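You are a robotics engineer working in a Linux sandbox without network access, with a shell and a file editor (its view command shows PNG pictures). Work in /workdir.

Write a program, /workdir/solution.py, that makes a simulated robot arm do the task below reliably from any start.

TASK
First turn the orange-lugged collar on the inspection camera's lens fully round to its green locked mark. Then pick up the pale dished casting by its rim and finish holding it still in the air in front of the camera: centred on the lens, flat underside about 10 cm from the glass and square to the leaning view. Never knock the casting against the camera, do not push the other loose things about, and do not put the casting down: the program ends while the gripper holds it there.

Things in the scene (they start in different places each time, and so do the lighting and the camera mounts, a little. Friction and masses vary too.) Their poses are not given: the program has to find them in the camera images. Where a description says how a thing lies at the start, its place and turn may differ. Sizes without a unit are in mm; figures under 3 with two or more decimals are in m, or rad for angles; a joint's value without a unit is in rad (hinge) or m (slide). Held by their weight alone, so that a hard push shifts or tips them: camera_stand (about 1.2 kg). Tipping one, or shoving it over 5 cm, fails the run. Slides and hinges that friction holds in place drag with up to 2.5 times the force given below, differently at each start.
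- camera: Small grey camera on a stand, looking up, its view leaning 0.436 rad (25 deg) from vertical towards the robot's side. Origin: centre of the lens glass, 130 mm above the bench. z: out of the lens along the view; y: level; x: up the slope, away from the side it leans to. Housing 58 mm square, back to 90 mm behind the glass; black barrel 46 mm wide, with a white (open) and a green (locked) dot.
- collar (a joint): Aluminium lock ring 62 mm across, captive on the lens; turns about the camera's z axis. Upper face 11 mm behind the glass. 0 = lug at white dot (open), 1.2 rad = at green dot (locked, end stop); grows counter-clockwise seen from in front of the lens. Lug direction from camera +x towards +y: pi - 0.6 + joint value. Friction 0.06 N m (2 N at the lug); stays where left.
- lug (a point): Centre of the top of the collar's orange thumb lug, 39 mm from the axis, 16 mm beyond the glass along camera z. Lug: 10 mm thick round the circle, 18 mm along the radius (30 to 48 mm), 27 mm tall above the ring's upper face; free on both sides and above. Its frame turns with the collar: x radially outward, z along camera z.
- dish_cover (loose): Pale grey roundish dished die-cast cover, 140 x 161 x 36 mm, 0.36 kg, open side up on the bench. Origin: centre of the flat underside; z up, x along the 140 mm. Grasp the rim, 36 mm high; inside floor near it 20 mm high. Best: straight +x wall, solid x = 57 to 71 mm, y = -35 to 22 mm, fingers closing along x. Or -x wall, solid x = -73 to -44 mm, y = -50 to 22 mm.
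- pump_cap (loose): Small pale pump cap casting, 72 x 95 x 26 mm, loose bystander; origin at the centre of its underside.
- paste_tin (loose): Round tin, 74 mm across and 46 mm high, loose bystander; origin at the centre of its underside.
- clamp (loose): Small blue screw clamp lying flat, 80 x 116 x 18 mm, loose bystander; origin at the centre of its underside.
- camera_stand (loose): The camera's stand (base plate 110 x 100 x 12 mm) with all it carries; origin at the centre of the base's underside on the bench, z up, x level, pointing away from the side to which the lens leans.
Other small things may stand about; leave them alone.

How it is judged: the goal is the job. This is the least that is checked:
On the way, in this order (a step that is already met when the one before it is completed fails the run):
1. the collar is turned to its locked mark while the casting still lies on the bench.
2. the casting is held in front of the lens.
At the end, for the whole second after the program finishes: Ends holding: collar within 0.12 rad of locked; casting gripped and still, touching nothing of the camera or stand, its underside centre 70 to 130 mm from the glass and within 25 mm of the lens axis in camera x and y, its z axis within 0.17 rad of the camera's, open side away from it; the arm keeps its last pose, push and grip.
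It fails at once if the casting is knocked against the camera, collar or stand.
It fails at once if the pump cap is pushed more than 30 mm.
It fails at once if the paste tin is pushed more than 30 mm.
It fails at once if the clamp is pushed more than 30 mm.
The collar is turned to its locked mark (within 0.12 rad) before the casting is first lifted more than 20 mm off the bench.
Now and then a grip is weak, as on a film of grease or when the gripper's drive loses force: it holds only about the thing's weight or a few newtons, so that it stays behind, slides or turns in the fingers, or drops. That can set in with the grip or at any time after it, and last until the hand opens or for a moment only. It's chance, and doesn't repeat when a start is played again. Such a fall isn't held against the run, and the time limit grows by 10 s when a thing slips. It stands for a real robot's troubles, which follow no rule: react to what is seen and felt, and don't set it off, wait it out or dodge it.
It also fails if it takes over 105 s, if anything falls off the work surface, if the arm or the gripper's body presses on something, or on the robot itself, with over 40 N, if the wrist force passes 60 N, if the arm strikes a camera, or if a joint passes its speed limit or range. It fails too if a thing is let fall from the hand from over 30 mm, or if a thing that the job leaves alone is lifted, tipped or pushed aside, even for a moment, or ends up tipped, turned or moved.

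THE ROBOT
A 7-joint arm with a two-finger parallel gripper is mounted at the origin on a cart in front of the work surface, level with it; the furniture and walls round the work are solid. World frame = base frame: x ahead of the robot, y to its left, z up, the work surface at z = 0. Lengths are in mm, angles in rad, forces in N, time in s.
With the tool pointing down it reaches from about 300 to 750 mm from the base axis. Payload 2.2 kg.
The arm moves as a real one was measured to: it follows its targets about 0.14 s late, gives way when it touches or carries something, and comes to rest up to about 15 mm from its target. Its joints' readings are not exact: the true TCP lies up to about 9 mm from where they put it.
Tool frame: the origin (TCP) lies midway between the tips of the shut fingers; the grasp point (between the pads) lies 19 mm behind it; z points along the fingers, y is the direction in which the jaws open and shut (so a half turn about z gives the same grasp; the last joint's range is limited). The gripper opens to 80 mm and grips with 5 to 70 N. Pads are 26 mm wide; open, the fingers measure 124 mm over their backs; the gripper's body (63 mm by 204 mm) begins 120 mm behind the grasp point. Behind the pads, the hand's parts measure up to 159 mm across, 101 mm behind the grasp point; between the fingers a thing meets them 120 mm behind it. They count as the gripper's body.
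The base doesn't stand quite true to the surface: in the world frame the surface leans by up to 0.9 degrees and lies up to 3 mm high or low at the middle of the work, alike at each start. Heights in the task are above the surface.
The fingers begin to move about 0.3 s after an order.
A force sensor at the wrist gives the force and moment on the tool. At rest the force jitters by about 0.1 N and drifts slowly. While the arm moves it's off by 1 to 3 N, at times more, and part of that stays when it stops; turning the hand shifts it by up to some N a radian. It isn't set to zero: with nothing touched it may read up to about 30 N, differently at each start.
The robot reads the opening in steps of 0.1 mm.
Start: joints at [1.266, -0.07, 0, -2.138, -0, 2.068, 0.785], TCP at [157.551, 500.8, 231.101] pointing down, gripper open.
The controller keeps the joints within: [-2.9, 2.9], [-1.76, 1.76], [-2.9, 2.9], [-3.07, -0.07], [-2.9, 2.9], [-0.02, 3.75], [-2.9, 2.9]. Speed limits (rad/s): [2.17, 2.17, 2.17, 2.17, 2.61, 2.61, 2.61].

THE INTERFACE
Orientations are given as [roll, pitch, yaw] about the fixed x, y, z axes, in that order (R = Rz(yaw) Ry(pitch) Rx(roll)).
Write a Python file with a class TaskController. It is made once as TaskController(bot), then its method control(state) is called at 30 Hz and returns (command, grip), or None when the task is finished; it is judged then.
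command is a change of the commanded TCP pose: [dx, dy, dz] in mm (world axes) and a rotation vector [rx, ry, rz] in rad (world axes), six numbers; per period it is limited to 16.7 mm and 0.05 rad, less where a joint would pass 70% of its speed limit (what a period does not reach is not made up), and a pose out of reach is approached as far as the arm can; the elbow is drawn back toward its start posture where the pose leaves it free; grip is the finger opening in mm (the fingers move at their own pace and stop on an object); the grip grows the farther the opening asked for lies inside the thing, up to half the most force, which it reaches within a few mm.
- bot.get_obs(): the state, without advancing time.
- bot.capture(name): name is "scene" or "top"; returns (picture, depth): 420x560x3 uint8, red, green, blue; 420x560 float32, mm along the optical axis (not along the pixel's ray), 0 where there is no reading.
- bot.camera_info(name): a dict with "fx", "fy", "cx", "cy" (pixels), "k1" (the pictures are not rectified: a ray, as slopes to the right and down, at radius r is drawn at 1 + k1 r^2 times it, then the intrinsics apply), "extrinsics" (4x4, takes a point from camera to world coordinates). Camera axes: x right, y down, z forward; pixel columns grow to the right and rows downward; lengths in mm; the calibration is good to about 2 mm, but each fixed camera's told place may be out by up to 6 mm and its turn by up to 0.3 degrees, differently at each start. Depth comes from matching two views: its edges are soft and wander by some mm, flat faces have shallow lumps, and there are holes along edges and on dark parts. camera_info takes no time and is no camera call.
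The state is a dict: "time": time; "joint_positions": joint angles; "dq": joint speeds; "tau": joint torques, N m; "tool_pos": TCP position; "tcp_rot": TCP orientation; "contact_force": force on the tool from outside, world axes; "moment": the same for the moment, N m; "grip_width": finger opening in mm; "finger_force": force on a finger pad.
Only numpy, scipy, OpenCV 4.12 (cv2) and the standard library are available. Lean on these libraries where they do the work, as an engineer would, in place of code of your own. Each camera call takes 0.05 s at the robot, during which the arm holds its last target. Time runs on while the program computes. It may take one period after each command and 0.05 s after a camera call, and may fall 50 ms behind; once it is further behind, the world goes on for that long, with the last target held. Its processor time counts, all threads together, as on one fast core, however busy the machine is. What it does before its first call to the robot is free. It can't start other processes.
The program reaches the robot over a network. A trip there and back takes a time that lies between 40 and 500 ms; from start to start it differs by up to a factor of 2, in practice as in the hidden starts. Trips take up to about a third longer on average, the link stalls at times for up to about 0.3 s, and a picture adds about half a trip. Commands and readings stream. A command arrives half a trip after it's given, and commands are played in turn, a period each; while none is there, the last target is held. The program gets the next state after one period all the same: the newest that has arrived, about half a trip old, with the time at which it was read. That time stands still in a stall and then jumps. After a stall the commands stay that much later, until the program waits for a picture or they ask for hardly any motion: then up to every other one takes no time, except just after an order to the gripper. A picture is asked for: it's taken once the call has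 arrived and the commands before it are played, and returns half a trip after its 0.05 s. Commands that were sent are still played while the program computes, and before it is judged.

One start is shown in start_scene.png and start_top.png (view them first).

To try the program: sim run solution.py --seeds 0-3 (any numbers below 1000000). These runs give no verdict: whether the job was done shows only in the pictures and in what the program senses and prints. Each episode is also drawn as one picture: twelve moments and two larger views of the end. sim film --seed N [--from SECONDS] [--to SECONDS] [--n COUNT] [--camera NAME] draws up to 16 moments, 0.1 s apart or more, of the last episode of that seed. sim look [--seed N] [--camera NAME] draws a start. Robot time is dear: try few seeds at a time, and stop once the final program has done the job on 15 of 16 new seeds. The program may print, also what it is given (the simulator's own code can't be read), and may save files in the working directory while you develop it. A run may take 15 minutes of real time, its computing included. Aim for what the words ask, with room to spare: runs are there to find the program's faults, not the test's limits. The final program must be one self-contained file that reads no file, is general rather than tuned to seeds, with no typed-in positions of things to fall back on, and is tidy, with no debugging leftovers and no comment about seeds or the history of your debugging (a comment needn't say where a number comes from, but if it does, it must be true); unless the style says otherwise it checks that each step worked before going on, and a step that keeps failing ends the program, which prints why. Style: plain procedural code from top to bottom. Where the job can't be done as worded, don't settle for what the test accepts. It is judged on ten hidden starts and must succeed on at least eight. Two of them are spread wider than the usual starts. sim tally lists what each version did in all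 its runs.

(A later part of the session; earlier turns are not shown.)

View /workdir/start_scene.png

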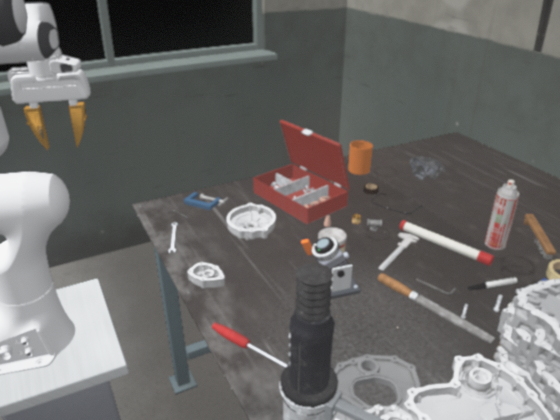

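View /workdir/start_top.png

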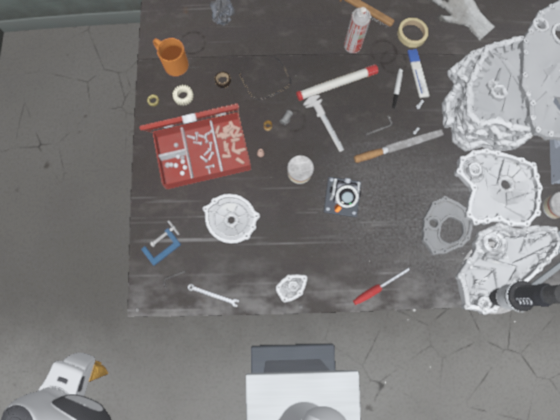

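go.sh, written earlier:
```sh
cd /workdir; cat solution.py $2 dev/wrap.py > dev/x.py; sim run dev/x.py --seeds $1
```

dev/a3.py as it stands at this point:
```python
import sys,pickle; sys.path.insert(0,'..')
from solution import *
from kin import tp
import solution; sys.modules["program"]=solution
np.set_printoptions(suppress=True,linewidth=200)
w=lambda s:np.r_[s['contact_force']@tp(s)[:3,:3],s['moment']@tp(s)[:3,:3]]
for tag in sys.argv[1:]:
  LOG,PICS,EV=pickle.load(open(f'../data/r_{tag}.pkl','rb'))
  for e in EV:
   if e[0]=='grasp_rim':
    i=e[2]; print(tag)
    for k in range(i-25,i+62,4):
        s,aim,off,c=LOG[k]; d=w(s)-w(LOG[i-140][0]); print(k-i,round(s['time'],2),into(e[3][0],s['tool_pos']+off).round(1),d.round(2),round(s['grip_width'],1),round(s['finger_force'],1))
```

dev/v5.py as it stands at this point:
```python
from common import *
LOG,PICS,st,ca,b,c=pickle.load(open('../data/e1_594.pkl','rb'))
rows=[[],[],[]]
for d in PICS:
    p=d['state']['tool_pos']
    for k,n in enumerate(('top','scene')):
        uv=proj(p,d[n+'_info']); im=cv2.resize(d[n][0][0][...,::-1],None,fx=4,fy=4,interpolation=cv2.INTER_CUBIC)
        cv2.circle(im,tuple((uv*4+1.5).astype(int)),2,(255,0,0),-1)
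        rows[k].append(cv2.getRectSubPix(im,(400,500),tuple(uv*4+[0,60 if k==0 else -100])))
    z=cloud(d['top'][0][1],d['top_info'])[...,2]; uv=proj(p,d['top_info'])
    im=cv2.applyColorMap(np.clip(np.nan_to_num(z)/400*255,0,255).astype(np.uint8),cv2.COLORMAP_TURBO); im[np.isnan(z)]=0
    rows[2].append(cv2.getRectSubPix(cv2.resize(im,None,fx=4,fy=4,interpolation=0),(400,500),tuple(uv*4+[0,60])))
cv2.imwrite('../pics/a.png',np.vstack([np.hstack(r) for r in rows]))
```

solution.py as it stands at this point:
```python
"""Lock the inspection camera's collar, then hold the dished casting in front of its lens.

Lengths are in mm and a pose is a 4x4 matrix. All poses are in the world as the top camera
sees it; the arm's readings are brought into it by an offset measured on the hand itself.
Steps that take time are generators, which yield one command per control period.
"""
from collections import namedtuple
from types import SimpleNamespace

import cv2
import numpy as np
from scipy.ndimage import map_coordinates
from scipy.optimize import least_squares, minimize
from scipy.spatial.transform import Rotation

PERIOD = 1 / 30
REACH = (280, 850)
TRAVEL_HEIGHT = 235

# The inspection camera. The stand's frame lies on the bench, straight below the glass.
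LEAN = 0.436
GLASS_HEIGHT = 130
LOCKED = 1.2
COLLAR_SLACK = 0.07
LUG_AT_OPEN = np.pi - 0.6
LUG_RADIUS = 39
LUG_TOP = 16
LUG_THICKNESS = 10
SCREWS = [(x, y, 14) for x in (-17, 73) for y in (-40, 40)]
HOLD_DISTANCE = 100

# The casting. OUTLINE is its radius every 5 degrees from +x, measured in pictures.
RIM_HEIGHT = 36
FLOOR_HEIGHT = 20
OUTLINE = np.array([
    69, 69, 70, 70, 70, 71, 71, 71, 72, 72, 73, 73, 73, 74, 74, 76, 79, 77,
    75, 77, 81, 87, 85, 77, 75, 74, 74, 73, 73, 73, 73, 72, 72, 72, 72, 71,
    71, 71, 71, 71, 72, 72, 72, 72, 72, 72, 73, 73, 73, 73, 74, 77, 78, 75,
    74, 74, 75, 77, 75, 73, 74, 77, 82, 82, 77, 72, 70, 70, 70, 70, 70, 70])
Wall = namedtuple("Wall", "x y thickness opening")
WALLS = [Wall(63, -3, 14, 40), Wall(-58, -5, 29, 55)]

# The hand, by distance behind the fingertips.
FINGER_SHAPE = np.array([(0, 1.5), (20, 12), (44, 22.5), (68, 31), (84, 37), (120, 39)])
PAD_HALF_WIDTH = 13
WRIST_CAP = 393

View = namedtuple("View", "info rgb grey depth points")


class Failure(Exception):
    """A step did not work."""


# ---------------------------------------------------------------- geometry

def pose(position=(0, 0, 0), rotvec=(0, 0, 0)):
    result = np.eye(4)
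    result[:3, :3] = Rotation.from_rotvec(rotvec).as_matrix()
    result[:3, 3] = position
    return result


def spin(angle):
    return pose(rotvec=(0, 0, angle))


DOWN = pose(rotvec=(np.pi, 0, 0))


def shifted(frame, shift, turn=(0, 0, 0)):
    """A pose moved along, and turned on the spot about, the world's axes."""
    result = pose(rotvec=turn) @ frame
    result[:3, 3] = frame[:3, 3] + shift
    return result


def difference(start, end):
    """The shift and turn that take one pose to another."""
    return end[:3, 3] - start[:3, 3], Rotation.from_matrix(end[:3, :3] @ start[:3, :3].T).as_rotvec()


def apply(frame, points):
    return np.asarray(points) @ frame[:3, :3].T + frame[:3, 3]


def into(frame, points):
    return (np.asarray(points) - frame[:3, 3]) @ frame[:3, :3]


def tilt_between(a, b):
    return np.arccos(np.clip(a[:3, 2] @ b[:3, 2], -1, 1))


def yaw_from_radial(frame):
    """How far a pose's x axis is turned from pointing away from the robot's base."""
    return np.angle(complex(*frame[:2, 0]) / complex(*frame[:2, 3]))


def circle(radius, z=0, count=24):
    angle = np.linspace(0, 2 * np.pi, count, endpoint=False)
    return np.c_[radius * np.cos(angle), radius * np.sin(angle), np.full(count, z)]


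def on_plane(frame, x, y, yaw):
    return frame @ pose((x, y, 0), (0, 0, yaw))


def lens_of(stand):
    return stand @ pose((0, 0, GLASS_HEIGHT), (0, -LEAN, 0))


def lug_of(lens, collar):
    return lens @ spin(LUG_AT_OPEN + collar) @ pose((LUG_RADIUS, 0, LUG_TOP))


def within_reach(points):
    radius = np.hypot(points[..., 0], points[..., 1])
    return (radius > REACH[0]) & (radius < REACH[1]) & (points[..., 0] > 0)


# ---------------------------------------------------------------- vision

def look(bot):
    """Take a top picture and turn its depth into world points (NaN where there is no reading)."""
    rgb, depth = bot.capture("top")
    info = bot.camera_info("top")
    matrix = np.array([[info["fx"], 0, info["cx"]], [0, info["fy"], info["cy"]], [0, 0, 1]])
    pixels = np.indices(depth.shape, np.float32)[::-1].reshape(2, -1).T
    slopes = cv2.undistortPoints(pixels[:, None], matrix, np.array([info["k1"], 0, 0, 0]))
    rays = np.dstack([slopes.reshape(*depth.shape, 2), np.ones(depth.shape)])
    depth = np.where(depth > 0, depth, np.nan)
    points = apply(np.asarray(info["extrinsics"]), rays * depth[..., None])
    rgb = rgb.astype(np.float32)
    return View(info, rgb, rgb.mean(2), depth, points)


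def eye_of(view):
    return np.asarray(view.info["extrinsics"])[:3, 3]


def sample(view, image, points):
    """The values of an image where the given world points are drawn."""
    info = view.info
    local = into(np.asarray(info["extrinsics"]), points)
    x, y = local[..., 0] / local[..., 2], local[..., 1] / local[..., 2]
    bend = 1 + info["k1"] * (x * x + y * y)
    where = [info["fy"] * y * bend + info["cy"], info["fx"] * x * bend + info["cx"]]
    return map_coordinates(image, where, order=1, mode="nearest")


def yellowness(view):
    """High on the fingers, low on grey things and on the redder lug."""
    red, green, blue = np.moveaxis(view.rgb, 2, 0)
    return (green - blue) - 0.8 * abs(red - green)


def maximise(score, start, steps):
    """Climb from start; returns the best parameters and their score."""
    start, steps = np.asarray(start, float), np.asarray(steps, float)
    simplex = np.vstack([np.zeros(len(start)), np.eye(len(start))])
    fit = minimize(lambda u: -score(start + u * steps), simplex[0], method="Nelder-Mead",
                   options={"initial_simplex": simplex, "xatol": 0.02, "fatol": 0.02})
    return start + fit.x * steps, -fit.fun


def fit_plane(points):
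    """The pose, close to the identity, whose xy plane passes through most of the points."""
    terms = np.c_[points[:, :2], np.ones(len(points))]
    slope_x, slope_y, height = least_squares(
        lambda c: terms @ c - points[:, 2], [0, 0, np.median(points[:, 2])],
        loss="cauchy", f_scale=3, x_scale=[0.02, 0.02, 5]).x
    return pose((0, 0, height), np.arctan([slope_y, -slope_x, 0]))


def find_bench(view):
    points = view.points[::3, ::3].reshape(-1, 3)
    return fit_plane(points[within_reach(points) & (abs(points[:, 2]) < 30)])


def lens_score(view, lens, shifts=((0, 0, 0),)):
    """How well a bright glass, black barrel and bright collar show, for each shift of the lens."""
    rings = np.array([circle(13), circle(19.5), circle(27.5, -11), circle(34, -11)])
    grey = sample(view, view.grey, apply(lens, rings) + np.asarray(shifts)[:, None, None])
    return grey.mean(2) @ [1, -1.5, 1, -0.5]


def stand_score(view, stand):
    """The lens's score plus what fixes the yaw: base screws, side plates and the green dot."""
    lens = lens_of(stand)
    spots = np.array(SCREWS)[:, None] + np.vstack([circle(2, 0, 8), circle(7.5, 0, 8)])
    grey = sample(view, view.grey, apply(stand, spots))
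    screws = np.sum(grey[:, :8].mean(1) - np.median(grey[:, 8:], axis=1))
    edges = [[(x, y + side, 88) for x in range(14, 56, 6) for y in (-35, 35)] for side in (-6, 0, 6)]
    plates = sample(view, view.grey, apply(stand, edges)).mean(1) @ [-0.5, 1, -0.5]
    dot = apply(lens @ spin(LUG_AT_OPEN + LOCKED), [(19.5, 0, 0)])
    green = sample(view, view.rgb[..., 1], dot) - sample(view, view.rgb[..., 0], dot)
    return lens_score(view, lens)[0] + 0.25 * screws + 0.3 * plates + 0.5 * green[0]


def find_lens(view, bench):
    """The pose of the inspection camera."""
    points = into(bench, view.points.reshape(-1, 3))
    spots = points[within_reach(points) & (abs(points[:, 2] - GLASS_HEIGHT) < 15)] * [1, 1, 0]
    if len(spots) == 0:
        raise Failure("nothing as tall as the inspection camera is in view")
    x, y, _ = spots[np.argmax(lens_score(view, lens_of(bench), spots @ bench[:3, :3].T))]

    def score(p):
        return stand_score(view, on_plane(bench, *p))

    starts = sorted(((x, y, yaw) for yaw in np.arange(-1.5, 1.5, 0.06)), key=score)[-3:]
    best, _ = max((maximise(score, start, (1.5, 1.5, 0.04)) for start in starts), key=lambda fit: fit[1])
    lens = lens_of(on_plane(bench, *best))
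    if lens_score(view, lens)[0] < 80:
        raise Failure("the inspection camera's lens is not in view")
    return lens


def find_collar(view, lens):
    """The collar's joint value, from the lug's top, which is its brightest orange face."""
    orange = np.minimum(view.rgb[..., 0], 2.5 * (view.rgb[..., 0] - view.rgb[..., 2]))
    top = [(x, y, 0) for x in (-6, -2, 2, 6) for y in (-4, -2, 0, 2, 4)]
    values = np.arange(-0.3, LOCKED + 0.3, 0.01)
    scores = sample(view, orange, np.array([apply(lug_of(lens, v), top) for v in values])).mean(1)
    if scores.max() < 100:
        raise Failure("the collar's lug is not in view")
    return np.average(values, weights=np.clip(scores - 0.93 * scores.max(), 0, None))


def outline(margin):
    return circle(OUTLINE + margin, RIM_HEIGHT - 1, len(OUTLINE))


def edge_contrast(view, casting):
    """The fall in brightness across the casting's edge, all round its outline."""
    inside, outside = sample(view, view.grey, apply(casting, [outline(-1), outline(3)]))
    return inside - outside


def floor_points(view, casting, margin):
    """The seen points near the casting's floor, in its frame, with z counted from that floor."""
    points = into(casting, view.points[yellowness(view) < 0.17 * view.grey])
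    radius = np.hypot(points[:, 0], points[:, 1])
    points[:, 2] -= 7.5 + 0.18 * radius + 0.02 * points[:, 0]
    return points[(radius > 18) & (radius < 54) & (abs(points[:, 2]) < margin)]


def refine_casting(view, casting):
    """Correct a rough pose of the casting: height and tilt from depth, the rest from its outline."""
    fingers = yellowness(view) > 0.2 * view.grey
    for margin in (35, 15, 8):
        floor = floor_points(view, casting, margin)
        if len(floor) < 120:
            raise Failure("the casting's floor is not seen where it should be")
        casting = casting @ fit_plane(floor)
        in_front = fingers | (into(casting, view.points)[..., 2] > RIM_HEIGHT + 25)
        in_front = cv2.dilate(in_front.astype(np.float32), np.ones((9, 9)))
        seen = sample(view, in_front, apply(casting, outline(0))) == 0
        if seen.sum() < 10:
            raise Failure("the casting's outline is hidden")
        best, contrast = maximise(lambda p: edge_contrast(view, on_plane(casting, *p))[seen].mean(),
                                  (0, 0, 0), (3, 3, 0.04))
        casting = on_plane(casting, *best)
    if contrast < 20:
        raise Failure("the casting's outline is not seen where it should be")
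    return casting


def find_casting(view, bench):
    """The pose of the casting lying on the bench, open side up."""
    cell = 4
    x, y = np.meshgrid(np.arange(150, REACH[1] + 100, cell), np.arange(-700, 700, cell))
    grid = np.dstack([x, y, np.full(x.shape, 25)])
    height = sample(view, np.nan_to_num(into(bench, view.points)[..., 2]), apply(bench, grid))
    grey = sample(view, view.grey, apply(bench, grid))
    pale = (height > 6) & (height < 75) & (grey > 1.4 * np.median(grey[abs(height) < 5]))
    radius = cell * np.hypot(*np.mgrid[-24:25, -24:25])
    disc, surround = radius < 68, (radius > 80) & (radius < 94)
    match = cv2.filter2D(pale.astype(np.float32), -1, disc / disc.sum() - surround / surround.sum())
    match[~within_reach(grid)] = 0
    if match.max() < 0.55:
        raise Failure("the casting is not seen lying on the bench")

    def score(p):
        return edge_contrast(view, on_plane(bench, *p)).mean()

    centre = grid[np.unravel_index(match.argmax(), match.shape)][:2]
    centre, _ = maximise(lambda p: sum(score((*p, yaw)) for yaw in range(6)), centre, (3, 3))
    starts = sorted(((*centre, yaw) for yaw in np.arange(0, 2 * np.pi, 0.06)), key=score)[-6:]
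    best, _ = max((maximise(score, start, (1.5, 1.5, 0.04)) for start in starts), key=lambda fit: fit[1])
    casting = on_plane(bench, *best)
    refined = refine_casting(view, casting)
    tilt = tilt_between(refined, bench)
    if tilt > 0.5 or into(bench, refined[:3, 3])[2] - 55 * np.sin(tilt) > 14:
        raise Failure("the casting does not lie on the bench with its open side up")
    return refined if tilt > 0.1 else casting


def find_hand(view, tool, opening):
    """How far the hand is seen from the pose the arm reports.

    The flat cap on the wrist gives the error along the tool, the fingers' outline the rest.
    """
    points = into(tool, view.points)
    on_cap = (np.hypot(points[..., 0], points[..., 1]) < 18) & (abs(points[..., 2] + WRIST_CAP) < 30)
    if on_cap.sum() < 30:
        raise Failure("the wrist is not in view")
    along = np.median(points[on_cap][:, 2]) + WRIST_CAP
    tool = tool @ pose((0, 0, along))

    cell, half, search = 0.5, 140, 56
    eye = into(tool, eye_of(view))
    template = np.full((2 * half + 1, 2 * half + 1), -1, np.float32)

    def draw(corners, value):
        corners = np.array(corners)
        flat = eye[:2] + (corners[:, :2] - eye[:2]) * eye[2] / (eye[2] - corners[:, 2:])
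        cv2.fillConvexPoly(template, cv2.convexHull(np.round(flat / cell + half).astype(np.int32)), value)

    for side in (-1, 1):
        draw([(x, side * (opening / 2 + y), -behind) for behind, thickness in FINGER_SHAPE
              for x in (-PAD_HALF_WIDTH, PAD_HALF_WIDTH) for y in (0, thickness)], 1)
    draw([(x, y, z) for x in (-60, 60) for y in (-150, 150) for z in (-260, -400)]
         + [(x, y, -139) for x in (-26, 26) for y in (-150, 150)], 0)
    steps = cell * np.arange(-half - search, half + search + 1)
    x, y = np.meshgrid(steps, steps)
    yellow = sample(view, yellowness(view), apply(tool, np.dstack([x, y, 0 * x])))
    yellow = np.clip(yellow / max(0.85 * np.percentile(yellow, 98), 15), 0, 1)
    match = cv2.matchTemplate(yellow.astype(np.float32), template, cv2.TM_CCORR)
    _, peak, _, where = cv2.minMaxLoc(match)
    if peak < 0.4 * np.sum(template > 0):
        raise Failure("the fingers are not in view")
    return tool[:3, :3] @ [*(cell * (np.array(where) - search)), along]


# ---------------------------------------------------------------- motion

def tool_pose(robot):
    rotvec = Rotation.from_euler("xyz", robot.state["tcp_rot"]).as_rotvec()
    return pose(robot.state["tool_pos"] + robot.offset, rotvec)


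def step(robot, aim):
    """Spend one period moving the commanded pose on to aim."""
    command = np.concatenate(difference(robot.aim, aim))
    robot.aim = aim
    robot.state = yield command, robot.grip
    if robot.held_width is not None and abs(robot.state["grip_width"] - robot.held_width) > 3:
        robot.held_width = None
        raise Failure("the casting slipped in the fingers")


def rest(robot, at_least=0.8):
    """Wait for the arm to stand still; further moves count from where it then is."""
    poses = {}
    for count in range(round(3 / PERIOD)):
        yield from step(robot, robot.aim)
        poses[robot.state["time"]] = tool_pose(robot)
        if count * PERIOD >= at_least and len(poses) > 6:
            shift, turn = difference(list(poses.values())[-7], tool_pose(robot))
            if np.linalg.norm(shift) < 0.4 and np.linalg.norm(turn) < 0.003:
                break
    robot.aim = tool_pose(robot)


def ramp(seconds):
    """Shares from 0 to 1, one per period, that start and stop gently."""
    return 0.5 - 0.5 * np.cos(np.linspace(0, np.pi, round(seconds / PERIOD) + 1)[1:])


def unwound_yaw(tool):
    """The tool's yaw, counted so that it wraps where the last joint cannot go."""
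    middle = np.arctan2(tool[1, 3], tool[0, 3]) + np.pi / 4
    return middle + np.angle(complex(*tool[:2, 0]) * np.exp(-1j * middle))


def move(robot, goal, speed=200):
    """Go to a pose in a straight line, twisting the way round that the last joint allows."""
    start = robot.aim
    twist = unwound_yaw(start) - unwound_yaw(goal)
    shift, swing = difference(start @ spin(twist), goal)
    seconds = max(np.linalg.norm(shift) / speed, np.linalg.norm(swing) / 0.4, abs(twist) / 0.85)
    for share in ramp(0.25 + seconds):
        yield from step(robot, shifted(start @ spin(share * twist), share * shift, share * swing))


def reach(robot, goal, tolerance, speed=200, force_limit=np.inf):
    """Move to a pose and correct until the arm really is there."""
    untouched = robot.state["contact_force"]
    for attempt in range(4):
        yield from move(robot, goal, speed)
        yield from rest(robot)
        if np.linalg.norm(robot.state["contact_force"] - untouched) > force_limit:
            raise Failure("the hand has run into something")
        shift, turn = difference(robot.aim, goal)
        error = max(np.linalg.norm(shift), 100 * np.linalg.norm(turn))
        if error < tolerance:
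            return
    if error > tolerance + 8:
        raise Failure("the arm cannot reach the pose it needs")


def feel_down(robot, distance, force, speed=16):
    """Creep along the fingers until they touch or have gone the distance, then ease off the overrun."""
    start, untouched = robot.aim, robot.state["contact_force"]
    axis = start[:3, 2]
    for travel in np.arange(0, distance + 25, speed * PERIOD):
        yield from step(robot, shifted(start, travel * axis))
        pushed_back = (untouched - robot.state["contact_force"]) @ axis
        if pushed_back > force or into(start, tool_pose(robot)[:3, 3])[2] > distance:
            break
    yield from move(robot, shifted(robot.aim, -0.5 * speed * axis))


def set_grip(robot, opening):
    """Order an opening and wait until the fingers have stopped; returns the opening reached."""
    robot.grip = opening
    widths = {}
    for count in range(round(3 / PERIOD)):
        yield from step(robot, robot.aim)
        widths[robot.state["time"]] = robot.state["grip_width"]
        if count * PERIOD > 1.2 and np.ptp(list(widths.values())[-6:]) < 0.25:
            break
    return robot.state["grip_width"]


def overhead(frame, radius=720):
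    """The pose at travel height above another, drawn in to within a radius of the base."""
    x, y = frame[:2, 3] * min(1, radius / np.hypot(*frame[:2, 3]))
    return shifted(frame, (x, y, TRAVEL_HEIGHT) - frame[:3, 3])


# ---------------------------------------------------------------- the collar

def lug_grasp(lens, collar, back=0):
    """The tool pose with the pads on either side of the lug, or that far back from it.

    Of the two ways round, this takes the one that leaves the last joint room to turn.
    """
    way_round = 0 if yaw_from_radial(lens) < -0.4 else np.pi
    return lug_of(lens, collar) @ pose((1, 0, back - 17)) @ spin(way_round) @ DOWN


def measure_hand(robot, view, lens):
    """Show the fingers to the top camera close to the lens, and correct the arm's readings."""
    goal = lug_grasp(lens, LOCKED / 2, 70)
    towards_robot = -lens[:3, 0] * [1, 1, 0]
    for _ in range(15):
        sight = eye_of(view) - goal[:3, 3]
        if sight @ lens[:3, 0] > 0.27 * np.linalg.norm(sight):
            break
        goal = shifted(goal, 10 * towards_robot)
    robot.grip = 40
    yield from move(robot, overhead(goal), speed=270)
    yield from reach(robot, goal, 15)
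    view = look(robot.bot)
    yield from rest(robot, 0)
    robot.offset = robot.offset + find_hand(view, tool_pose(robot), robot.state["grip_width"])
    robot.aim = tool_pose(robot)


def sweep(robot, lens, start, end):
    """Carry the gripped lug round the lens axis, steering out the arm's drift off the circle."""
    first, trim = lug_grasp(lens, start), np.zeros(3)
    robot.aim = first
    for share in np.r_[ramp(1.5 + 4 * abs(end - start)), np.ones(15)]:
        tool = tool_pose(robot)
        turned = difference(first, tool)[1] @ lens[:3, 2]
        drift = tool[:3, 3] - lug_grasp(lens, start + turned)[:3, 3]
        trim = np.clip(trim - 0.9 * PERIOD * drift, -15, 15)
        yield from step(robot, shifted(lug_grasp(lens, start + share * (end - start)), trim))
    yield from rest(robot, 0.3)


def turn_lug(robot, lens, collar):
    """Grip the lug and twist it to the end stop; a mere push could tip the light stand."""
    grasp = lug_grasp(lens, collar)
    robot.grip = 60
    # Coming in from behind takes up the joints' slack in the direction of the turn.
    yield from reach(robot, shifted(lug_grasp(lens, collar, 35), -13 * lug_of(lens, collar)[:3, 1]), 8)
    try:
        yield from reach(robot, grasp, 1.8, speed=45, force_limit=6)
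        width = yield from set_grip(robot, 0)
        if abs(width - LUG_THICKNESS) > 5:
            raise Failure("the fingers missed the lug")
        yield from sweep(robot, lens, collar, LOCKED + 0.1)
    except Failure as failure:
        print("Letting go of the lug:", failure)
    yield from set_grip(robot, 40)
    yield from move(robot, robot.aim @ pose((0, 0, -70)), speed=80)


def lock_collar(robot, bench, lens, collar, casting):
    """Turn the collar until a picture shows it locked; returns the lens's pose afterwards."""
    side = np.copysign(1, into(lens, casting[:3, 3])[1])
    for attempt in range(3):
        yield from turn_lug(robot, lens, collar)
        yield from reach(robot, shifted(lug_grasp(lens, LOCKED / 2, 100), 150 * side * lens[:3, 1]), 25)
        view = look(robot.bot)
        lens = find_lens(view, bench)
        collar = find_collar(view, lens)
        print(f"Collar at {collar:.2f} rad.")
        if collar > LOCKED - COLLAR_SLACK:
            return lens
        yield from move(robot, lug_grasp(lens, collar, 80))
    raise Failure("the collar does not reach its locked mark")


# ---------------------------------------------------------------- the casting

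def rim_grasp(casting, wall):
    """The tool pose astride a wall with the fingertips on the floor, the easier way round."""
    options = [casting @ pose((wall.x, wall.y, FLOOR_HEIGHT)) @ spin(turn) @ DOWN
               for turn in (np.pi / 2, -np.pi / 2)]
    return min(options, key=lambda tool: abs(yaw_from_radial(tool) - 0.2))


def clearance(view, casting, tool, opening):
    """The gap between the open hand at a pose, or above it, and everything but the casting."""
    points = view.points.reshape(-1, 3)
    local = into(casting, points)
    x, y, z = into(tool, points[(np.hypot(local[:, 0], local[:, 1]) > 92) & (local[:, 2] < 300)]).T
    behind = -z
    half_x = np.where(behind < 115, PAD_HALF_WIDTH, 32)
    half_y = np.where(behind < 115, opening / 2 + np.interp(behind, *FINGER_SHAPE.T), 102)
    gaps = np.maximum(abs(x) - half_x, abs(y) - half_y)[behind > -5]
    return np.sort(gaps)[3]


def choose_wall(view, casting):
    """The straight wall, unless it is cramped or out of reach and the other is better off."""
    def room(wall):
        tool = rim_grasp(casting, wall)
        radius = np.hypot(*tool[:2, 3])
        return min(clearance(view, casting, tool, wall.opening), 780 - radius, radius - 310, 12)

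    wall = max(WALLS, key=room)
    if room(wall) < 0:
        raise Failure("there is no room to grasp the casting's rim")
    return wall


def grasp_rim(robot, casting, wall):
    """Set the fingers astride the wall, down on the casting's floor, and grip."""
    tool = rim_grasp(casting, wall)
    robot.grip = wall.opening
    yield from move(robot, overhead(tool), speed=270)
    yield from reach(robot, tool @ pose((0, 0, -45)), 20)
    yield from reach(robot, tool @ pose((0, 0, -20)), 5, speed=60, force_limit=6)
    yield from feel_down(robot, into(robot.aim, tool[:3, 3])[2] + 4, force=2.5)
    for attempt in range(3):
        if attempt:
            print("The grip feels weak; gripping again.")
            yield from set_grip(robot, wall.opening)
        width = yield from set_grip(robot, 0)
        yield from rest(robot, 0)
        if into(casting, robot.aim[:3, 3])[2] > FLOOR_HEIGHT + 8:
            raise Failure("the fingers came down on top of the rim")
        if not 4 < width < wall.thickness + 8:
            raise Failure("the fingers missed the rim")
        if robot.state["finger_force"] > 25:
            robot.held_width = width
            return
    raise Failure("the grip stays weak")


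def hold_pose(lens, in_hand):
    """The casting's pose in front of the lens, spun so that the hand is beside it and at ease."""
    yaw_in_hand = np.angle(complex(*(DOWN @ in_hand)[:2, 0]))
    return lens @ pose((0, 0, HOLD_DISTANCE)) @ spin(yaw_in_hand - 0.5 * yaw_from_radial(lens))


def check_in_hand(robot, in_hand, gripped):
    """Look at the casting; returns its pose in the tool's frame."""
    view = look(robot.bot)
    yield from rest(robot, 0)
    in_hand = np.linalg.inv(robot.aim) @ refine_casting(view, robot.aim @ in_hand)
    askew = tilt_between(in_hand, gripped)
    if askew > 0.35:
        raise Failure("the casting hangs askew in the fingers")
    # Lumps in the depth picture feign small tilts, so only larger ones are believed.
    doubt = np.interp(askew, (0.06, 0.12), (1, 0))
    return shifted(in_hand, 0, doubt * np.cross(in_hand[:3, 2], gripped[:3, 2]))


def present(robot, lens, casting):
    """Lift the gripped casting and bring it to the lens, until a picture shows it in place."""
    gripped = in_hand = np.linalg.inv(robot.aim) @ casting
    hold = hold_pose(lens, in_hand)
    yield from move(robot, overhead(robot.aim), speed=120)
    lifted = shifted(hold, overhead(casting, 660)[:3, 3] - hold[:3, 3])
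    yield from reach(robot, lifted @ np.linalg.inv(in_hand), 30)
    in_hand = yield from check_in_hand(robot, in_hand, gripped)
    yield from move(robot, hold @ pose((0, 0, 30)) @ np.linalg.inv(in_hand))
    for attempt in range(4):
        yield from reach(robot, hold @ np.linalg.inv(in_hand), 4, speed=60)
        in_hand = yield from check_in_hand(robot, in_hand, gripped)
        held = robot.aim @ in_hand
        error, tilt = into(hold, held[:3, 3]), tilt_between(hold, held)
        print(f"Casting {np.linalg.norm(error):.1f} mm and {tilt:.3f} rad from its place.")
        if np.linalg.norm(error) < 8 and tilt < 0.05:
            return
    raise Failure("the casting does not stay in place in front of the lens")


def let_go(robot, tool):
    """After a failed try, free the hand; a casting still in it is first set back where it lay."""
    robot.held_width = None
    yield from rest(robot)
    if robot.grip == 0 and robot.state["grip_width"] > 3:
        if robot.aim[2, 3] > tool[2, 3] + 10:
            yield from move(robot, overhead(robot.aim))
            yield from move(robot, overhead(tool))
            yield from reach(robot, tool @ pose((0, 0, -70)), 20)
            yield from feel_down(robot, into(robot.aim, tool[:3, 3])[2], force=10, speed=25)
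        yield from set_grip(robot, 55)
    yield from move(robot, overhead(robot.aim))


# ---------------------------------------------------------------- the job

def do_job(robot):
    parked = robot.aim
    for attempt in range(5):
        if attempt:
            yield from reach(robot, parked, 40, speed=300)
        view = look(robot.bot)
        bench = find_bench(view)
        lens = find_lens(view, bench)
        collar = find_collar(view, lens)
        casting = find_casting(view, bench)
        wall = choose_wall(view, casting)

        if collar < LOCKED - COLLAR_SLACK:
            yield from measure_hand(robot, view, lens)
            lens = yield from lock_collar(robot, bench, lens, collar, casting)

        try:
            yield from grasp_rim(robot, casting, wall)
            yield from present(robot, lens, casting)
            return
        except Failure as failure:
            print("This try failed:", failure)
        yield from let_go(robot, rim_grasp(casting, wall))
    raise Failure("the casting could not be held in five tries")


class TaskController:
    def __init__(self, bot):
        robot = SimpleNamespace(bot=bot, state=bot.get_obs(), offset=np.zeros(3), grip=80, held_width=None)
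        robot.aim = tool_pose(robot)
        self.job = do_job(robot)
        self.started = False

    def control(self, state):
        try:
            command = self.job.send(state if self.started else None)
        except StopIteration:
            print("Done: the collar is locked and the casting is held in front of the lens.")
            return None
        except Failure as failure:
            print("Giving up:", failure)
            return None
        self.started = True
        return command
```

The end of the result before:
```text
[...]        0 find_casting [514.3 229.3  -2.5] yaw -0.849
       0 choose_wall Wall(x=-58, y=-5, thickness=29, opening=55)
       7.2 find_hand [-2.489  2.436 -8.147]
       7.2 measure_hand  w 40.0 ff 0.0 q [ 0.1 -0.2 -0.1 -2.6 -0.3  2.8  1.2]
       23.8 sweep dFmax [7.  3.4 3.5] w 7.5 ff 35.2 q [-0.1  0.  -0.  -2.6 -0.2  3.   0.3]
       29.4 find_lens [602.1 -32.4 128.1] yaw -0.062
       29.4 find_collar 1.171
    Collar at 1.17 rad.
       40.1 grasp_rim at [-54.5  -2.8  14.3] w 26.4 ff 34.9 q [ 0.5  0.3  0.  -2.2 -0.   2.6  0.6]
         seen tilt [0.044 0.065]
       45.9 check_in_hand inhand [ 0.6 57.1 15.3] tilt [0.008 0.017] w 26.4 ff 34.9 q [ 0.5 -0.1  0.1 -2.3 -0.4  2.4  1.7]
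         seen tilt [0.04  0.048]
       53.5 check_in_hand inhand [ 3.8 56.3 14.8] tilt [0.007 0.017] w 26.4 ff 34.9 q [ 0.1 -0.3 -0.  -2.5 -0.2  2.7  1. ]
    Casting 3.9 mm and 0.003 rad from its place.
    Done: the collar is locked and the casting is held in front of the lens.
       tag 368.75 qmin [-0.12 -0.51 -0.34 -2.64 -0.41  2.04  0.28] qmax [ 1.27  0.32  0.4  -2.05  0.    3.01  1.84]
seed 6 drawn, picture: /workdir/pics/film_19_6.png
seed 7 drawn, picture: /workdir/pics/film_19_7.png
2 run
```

```bash
cd /workdir/dev; cat > a5.py <<'E'
import sys,pickle,glob; sys.path.insert(0,'..')
from solution import *
import solution; sys.modules["program"]=solution
solution.Wall=lambda *a:a
class U(pickle.Unpickler):
    def find_class(s,m,n):
        if n=='Wall': return type('W',(tuple,),{'__new__':lambda c,*a:tuple.__new__(c,a)})
        return super().find_class(m,n)
class B:
    def __init__(s,p): s.p=p
    def capture(s,n): return s.p[2],s.p[3]
    def camera_info(s,n): return s.p[1]
ims=[]
for tag in sys.argv[1:]:
    LOG,PICS,EV=U(open(f'../data/r_{tag}.pkl','rb')).load()
    v=look(B(PICS[2])); L=[e[2] for e in EV if e[0]=='find_lens'][1]; g=np.arange(-75,75,1/3); X,Y=np.meshgrid(g+15,-g)
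    f=lambda z:np.dstack([map_coordinates(v.rgb[...,k],__import__('common').proj(apply(L,np.dstack([X,Y,0*X+z])),v.info).transpose(2,0,1)[::-1],order=3) for k in(2,1,0)]).clip(0,255).astype(np.uint8).copy()
    im=f(16); px=lambda p:(int((p[0]+60)*3),int((75-p[1])*3))
    cv2.polylines(im,[np.array([px(apply(lug_of(np.eye(4),1.2),p)) for p in[(-9,-5,0),(9,-5,0),(9,5,0),(-9,5,0)]])],True,(255,0,0))
    eye=into(L,eye_of(v)); S=np.linalg.inv(lens_of(np.eye(4)))
    for p in list(apply(S,SCREWS))+list(apply(S,[(x,y,88) for x in(14,56) for y in(-35,35)]))+[apply(spin(LUG_AT_OPEN+1.2),(19.5,0,0))]:
        q=eye+(p-eye)*(16-eye[2])/(p[2]-eye[2]); cv2.circle(im,px(q),2,(0,0,255),-1)
    cv2.putText(im,'%s %.3f'%(tag,find_collar(v,L)),(5,20),0,.6,(255,255,255)); ims.append(im)
while len(ims)%4: ims.append(ims[0]*0)
cv2.imwrite('../pics/a.png',np.vstack([np.hstack(ims[k:k+4]) for k in range(0,len(ims),4)]))
E
python3 a5.py 368.33 368.06 354.59 369.80 369.92 343.59 351.45 368.75
```

View /workdir/pics/a.png

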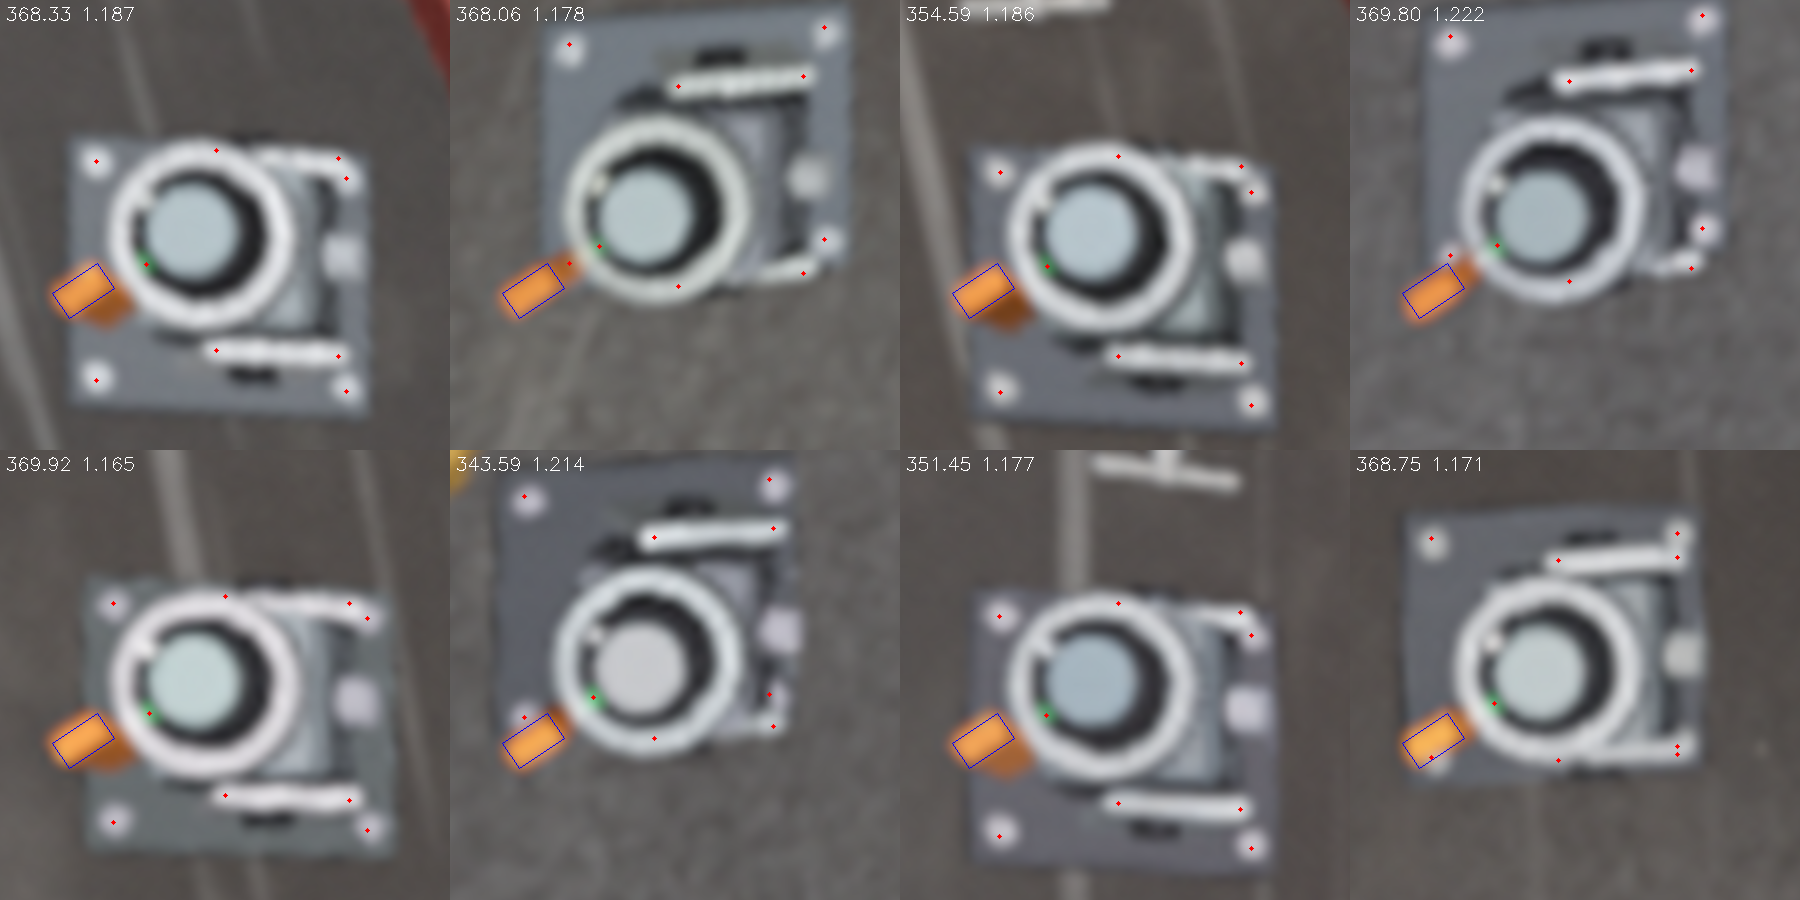

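```bash
cd /workdir/dev; sed -i 's/LOCKED + 0.1)/LOCKED + 0.09)/; s/for x in (-17, 73) for y in (-40, 40)/for x in (-16.5, 72.5) for y in (-39, 39)/' ../solution.py; bash go.sh 8-15 | grep -v -e 'seen tilt' -e drawn -e measure_hand -e choose_wall.*63
```

```text
seed 8: ran (50.2 s, 0.45 s of it while the program computed)
  peaks (forces smoothed over 0.04 s; joint_speed as a share of its limit): {'wrist_N': 5.65, 'joint_speed': 0.55}
  printed:
       0 find_lens [554.2 143.4 134.5] yaw 0.204
       0 find_collar 0.069
       0 find_casting [ 568.3 -168.8    5.7] yaw -1.096
       5.9 find_hand [-3.592 -0.734 -2.828]
       19.8 sweep dFmax [4.6 6.7 2.6] w 7.4 ff 35.2 q [ 0.3 -0.1 -0.1 -2.7 -0.   3.   0.2]
       24.5 find_lens [556.5 142.  134.5] yaw 0.306
       24.5 find_collar 1.136
    Collar at 1.14 rad.
       35.4 grasp_rim at [64.4 -3.  13.1] w 12.0 ff 35.0 q [-0.3  0.5 -0.  -1.9  0.   2.4 -0.1]
       40.6 check_in_hand inhand [  7.  -66.6  17.8] tilt [0.003 0.005] w 12.0 ff 35.0 q [-0.4  0.  -0.  -2.1  0.4  2.4 -0.3]
       48.1 check_in_hand inhand [  3.1 -65.3  16.5] tilt [0.003 0.005] w 12.0 ff 35.0 q [ 0.1 -0.4  0.  -2.6  0.2  2.6  0.4]
    Casting 3.9 mm and 0.002 rad from its place.
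    Done: the collar is locked and the casting is held in front of the lens.
       tag 343.75 qmin [-0.45 -0.46 -0.3  -2.72 -0.32  1.96 -0.25] qmax [ 1.27  0.54  0.26 -1.7   0.42  3.05  1.61]
seed 9: ran (52.28 s, 0.53 s of it while the program computed)
  peaks (forces smoothed over 0.04 s; joint_speed as a share of its limit): {'wrist_N': 8.37, 'joint_speed': 0.57}
  printed:
       0 find_lens [559.6 -79.2 135.2] yaw 0.201
       0 find_collar 0.344
       0 find_casting [506.4 130.4   4.8] yaw -3.042
       6.4 find_hand [ 4.194  5.952 -0.736]
       19.6 sweep dFmax [2.8 1.2 2.4] w 7.5 ff 35.1 q [-0.1 -0.  -0.1 -2.6  0.7  2.9 -0.9]
       25.5 find_lens [561.8 -80.3 135.2] yaw 0.271
       25.5 find_collar 1.19
    Collar at 1.19 rad.
       35.9 grasp_rim at [60.8 -3.1 14.4] w 12.0 ff 35.0 q [ 0.3  0.1  0.  -2.5 -0.   2.7 -0.6]
       42.9 check_in_hand inhand [-3.7 63.3 17.4] tilt [0.002 0.01 ] w 12.1 ff 35.1 q [ 0.2 -0.3  0.2 -2.6  0.   2.6  1.1]
       50.2 check_in_hand inhand [-5.9 60.1 16.5] tilt [0.002 0.01 ] w 12.1 ff 35.1 q [ 0.  -0.4 -0.2 -2.6  0.2  2.6  0.4]
    Casting 2.6 mm and 0.007 rad from its place.
    Done: the collar is locked and the casting is held in front of the lens.
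       tag 340.40 qmin [-0.2  -0.73 -0.63 -2.81 -0.36  2.07 -0.93] qmax [ 1.27  0.12  0.33 -2.14  0.67  2.93  1.06]
seed 10: ran (48.22 s, 0.51 s of it while the program computed)
  peaks (forces smoothed over 0.04 s; joint_speed as a share of its limit): {'wrist_N': 9.0, 'joint_speed': 0.4}
  printed:
       0 find_lens [623.8  82.8 122.6] yaw -0.248
       0 find_collar 0.392
       0 find_casting [ 525.6 -176.2   -7. ] yaw 1.077
       6.5 find_hand [ -2.004   5.534 -11.26 ]
       18.0 sweep dFmax [3.  1.8 5.2] w 7.6 ff 35.1 q [ 0.2  0.1 -0.1 -2.4 -0.6  2.9  1. ]
       22.9 find_lens [631.7  81.8 122.5] yaw -0.182
       22.9 find_collar 1.192
    Collar at 1.19 rad.
       34.0 grasp_rim at [63.4 -3.4 16.6] w 12.0 ff 34.9 q [-0.2  0.4 -0.  -2.1  0.   2.5  1.1]
       39.5 check_in_hand inhand [-1.4 62.7 18.7] tilt [ 0.009 -0.007] w 12.0 ff 35.0 q [-0.2 -0.3 -0.  -2.5  0.   2.6  0.6]
       45.8 check_in_hand inhand [-0.8 63.7 18.5] tilt [ 0.009 -0.007] w 12.0 ff 35.0 q [ 0.1 -0.1  0.2 -2.3 -0.3  2.6  1.3]
    Casting 2.7 mm and 0.012 rad from its place.
    Done: the collar is locked and the casting is held in front of the lens.
       tag 357.56 qmin [-0.21 -0.35 -0.24 -2.68 -0.6   2.02  0.57] qmax [ 1.27  0.38  0.38 -1.95  0.03  2.91  1.95]
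seed 11: ran (54.98 s, 0.62 s of it while the program computed)
  peaks (forces smoothed over 0.04 s; joint_speed as a share of its limit): {'wrist_N': 7.63, 'joint_speed': 0.54}
  printed:
       0 find_lens [418.3 180.3 129.1] yaw -0.324
       0 find_collar 0.073
       0 find_casting [483.3 -63.8  -0.9] yaw 0.045
       7.1 find_hand [-11.537   1.289  -8.838]
       22.0 sweep dFmax [3.7 4.2 5.4] w 7.6 ff 35.0 q [ 0.5 -0.4  0.  -2.8 -0.7  2.7 -1.6]
       26.9 find_lens [416.8 175.9 129.1] yaw -0.253
       26.9 find_collar 1.189
    Collar at 1.19 rad.
       40.6 grasp_rim at [63.6 -3.4 12.7] w 12.0 ff 35.3 q [-0.1  0.4 -0.  -2.2  0.   2.5 -1. ]
       46.8 check_in_hand inhand [  5.1 -64.1  14.7] tilt [0.01  0.001] w 12.1 ff 35.0 q [-0.3 -0.4  0.  -2.6  0.   2.6  0.4]
       52.6 check_in_hand inhand [  4.1 -62.1  14.7] tilt [0.002 0.003] w 12.1 ff 35.0 q [ 0.2 -0.8  0.3 -2.9 -0.1  2.4  1.2]
    Casting 3.6 mm and 0.013 rad from its place.
    Done: the collar is locked and the casting is held in front of the lens.
       tag 345.57 qmin [-0.29 -1.19 -0.47 -3.06 -0.7   2.03 -1.75] qmax [ 1.27  0.36  0.43 -2.    0.09  2.68  1.19]
seed 12: ran (53.14 s, 0.56 s of it while the program computed)
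  peaks (forces smoothed over 0.04 s; joint_speed as a share of its limit): {'wrist_N': 6.64, 'joint_speed': 0.6}
  printed:
       0 find_lens [ 553.5 -208.7  132.7] yaw -0.211
       0 find_collar 0.414
       0 find_casting [485.  135.4   3.3] yaw -0.905
       7.2 find_hand [-1.834  7.579 -7.057]
       19.8 sweep dFmax [2.7 1.8 1.3] w 7.3 ff 35.1 q [-0.4  0.  -0.  -2.5  0.4  3.  -0.5]
       25.2 find_lens [ 557.1 -210.   132.7] yaw -0.146
       25.2 find_collar 1.189
    Collar at 1.19 rad.
       36.0 grasp_rim at [65.  -3.2 10.9] w 12.0 ff 35.0 q [ 0.1  0.3  0.  -2.3 -0.   2.6  0.3]
       43.6 check_in_hand inhand [  4.7 -61.5  14.1] tilt [0.01  0.007] w 12.0 ff 35.1 q [ 0.1 -0.5  0.1 -2.7 -0.1  2.5  1.3]
       50.8 check_in_hand inhand [  8.3 -66.6  14. ] tilt [0.001 0.011] w 12.0 ff 35.1 q [-0.3 -0.2 -0.2 -2.5  0.2  2.6  0.3]
    Casting 5.6 mm and 0.017 rad from its place.
    Done: the collar is locked and the casting is held in front of the lens.
       tag 350.07 qmin [-0.43 -0.81 -0.58 -2.81 -0.49  2.06 -0.5 ] qmax [ 1.27  0.28  0.38 -2.12  0.43  2.98  1.35]
seed 13: ran (68.45 s, 0.88 s of it while the program computed)
  peaks (forces smoothed over 0.04 s; joint_speed as a share of its limit): {'wrist_N': 6.24, 'joint_speed': 0.53}
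  printed:
       0 find_lens [ 482.3 -159.8  131.9] yaw -0.151
       0 find_collar 0.337
       0 find_casting [546.  221.1   1.2] yaw -1.710
       7.1 find_hand [ 7.22   6.483 -3.775]
       19.9 sweep dFmax [3.1 3.4 5.5] w 7.6 ff 35.0 q [ 0.2 -0.3 -0.7 -2.8 -0.1  3.  -0.2]
       24.9 find_lens [ 482.7 -162.   131.9] yaw -0.078
       24.9 find_collar 1.184
    Collar at 1.18 rad.
       37.2 grasp_rim at [62.6 -4.  15.4] w 11.5 ff 32.4 q [ 0.3  0.3  0.  -2.2 -0.   2.6  1.2]
    This try failed: the casting slipped in the fingers
       40.0 let_go  w 0.5 ff 0.0 q [ 0.3  0.1  0.  -2.2 -0.   2.3  1.2]
       43.0 find_lens [ 482.7 -161.9  132.1] yaw -0.077
       43.0 find_collar 1.182
       43.0 find_casting [550.5 226.5   1.4] yaw -1.738
       54.3 grasp_rim at [59.3 -1.7 14.4] w 11.5 ff 34.9 q [ 0.3  0.3 -0.  -2.2  0.   2.6  1.2]
       59.4 check_in_hand inhand [  2.3 -60.9  18.3] tilt [ 0.007 -0.018] w 11.5 ff 35.3 q [ 0.3 -0.3  0.1 -2.5 -0.2  2.6  1.5]
       66.4 check_in_hand inhand [  6.2 -63.4  18.8] tilt [ 0.005 -0.015] w 11.5 ff 35.3 q [-0.3 -0.6 -0.3 -2.7  0.1  2.6  0.3]
    Casting 3.8 mm and 0.004 rad from its place.
    Done: the collar is locked and the casting is held in front of the lens.
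       tag 369.46 qmin [-0.31 -0.97 -0.67 -2.91 -0.6   2.04 -0.34] qmax [ 1.27  0.34  0.49 -2.03  0.26  3.05  1.51]
seed 14: ran (56.45 s, 0.59 s of it while the program computed)
  peaks (forces smoothed over 0.04 s; joint_speed as a share of its limit): {'wrist_N': 6.2, 'joint_speed': 0.46}
  printed:
       0 find_lens [ 609.9 -249.2  130.8] yaw 0.263
       0 find_collar 0.409
       0 find_casting [648.6  87.4  -0.7] yaw -3.074
       7.9 find_hand [ 1.617 10.829 -5.796]
       21.0 sweep dFmax [1.4 1.  2.1] w 7.5 ff 35.1 q [-0.7  0.3  0.2 -2.1  0.6  2.6 -1.2]
       26.1 find_lens [ 610.9 -249.   130.8] yaw 0.309
       26.1 find_collar 1.206
    Collar at 1.21 rad.
       36.7 grasp_rim at [62.4  0.7 14.4] w 12.0 ff 35.0 q [ 0.1  0.4  0.  -2.1 -0.   2.5 -0.7]
       42.7 check_in_hand inhand [-14.2  61.8   8.2] tilt [0.173 0.017] w 12.0 ff 35.0 q [ 0.2  0.   0.  -2.1  0.1  2.5  1. ]
       50.8 check_in_hand inhand [-4.  61.4 17. ] tilt [-0.02   0.012] w 12.0 ff 35.0 q [-0.2 -0.1 -0.2 -2.4  0.7  2.6 -0.2]
    Casting 13.3 mm and 0.194 rad from its place.
       54.5 check_in_hand inhand [-6.3 62.5 15.5] tilt [-0.    -0.001] w 12.0 ff 35.0 q [-0.4 -0.1 -0.1 -2.2  0.4  2.4  0. ]
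    Casting 2.7 mm and 0.023 rad from its place.
    Done: the collar is locked and the casting is held in front of the lens.
       tag 344.40 qmin [-0.72 -0.77 -1.01 -2.76 -0.36  2.03 -1.17] qmax [ 1.27  0.42  0.24 -1.9   0.67  2.66  0.98]
seed 15: ran (53.37 s, 0.51 s of it while the program computed)
  peaks (forces smoothed over 0.04 s; joint_speed as a share of its limit): {'wrist_N': 7.02, 'joint_speed': 0.5}
  printed:
       0 find_lens [519.6 275.7 130.6] yaw -0.331
       0 find_collar 0.434
       0 find_casting [ 6.401e+02 -2.287e+02  1.000e-01] yaw 0.450
       4.9 find_hand [-3.39   5.285 -5.054]
       17.9 sweep dFmax [2.8 1.7 4.3] w 7.6 ff 35.0 q [ 0.6  0.  -0.  -2.4 -0.7  2.6 -1.5]
       22.4 find_lens [518.4 272.4 130.6] yaw -0.270
       22.4 find_collar 1.215
    Collar at 1.22 rad.
       36.8 grasp_rim at [61.3 -5.1 15.4] w 12.0 ff 35.2 q [-0.3  0.8 -0.  -1.4  0.   2.2  1.6]
       42.2 check_in_hand inhand [-0.  60.1 19.8] tilt [0.005 0.001] w 12.1 ff 35.1 q [-0.3  0.   0.1 -2.2  0.   2.6  0.4]
       49.4 check_in_hand inhand [-3.  63.3 15.4] tilt [0.005 0.001] w 12.0 ff 35.1 q [ 0.5 -0.1  0.2 -2.2 -0.5  2.3  1.7]
    Casting 8.1 mm and 0.002 rad from its place.
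       51.4 check_in_hand inhand [-2.6 63.7 15.8] tilt [0.005 0.001] w 12.0 ff 35.1 q [ 0.6 -0.1  0.2 -2.2 -0.5  2.3  1.7]
    Casting 0.9 mm and 0.001 rad from its place.
    Done: the collar is locked and the casting is held in front of the lens.
       tag 348.41 qmin [-0.33 -0.58 -0.24 -2.78 -0.7   1.77 -1.63] qmax [ 1.27  0.81  0.63 -1.21  0.05  2.63  1.71]
8 run
```

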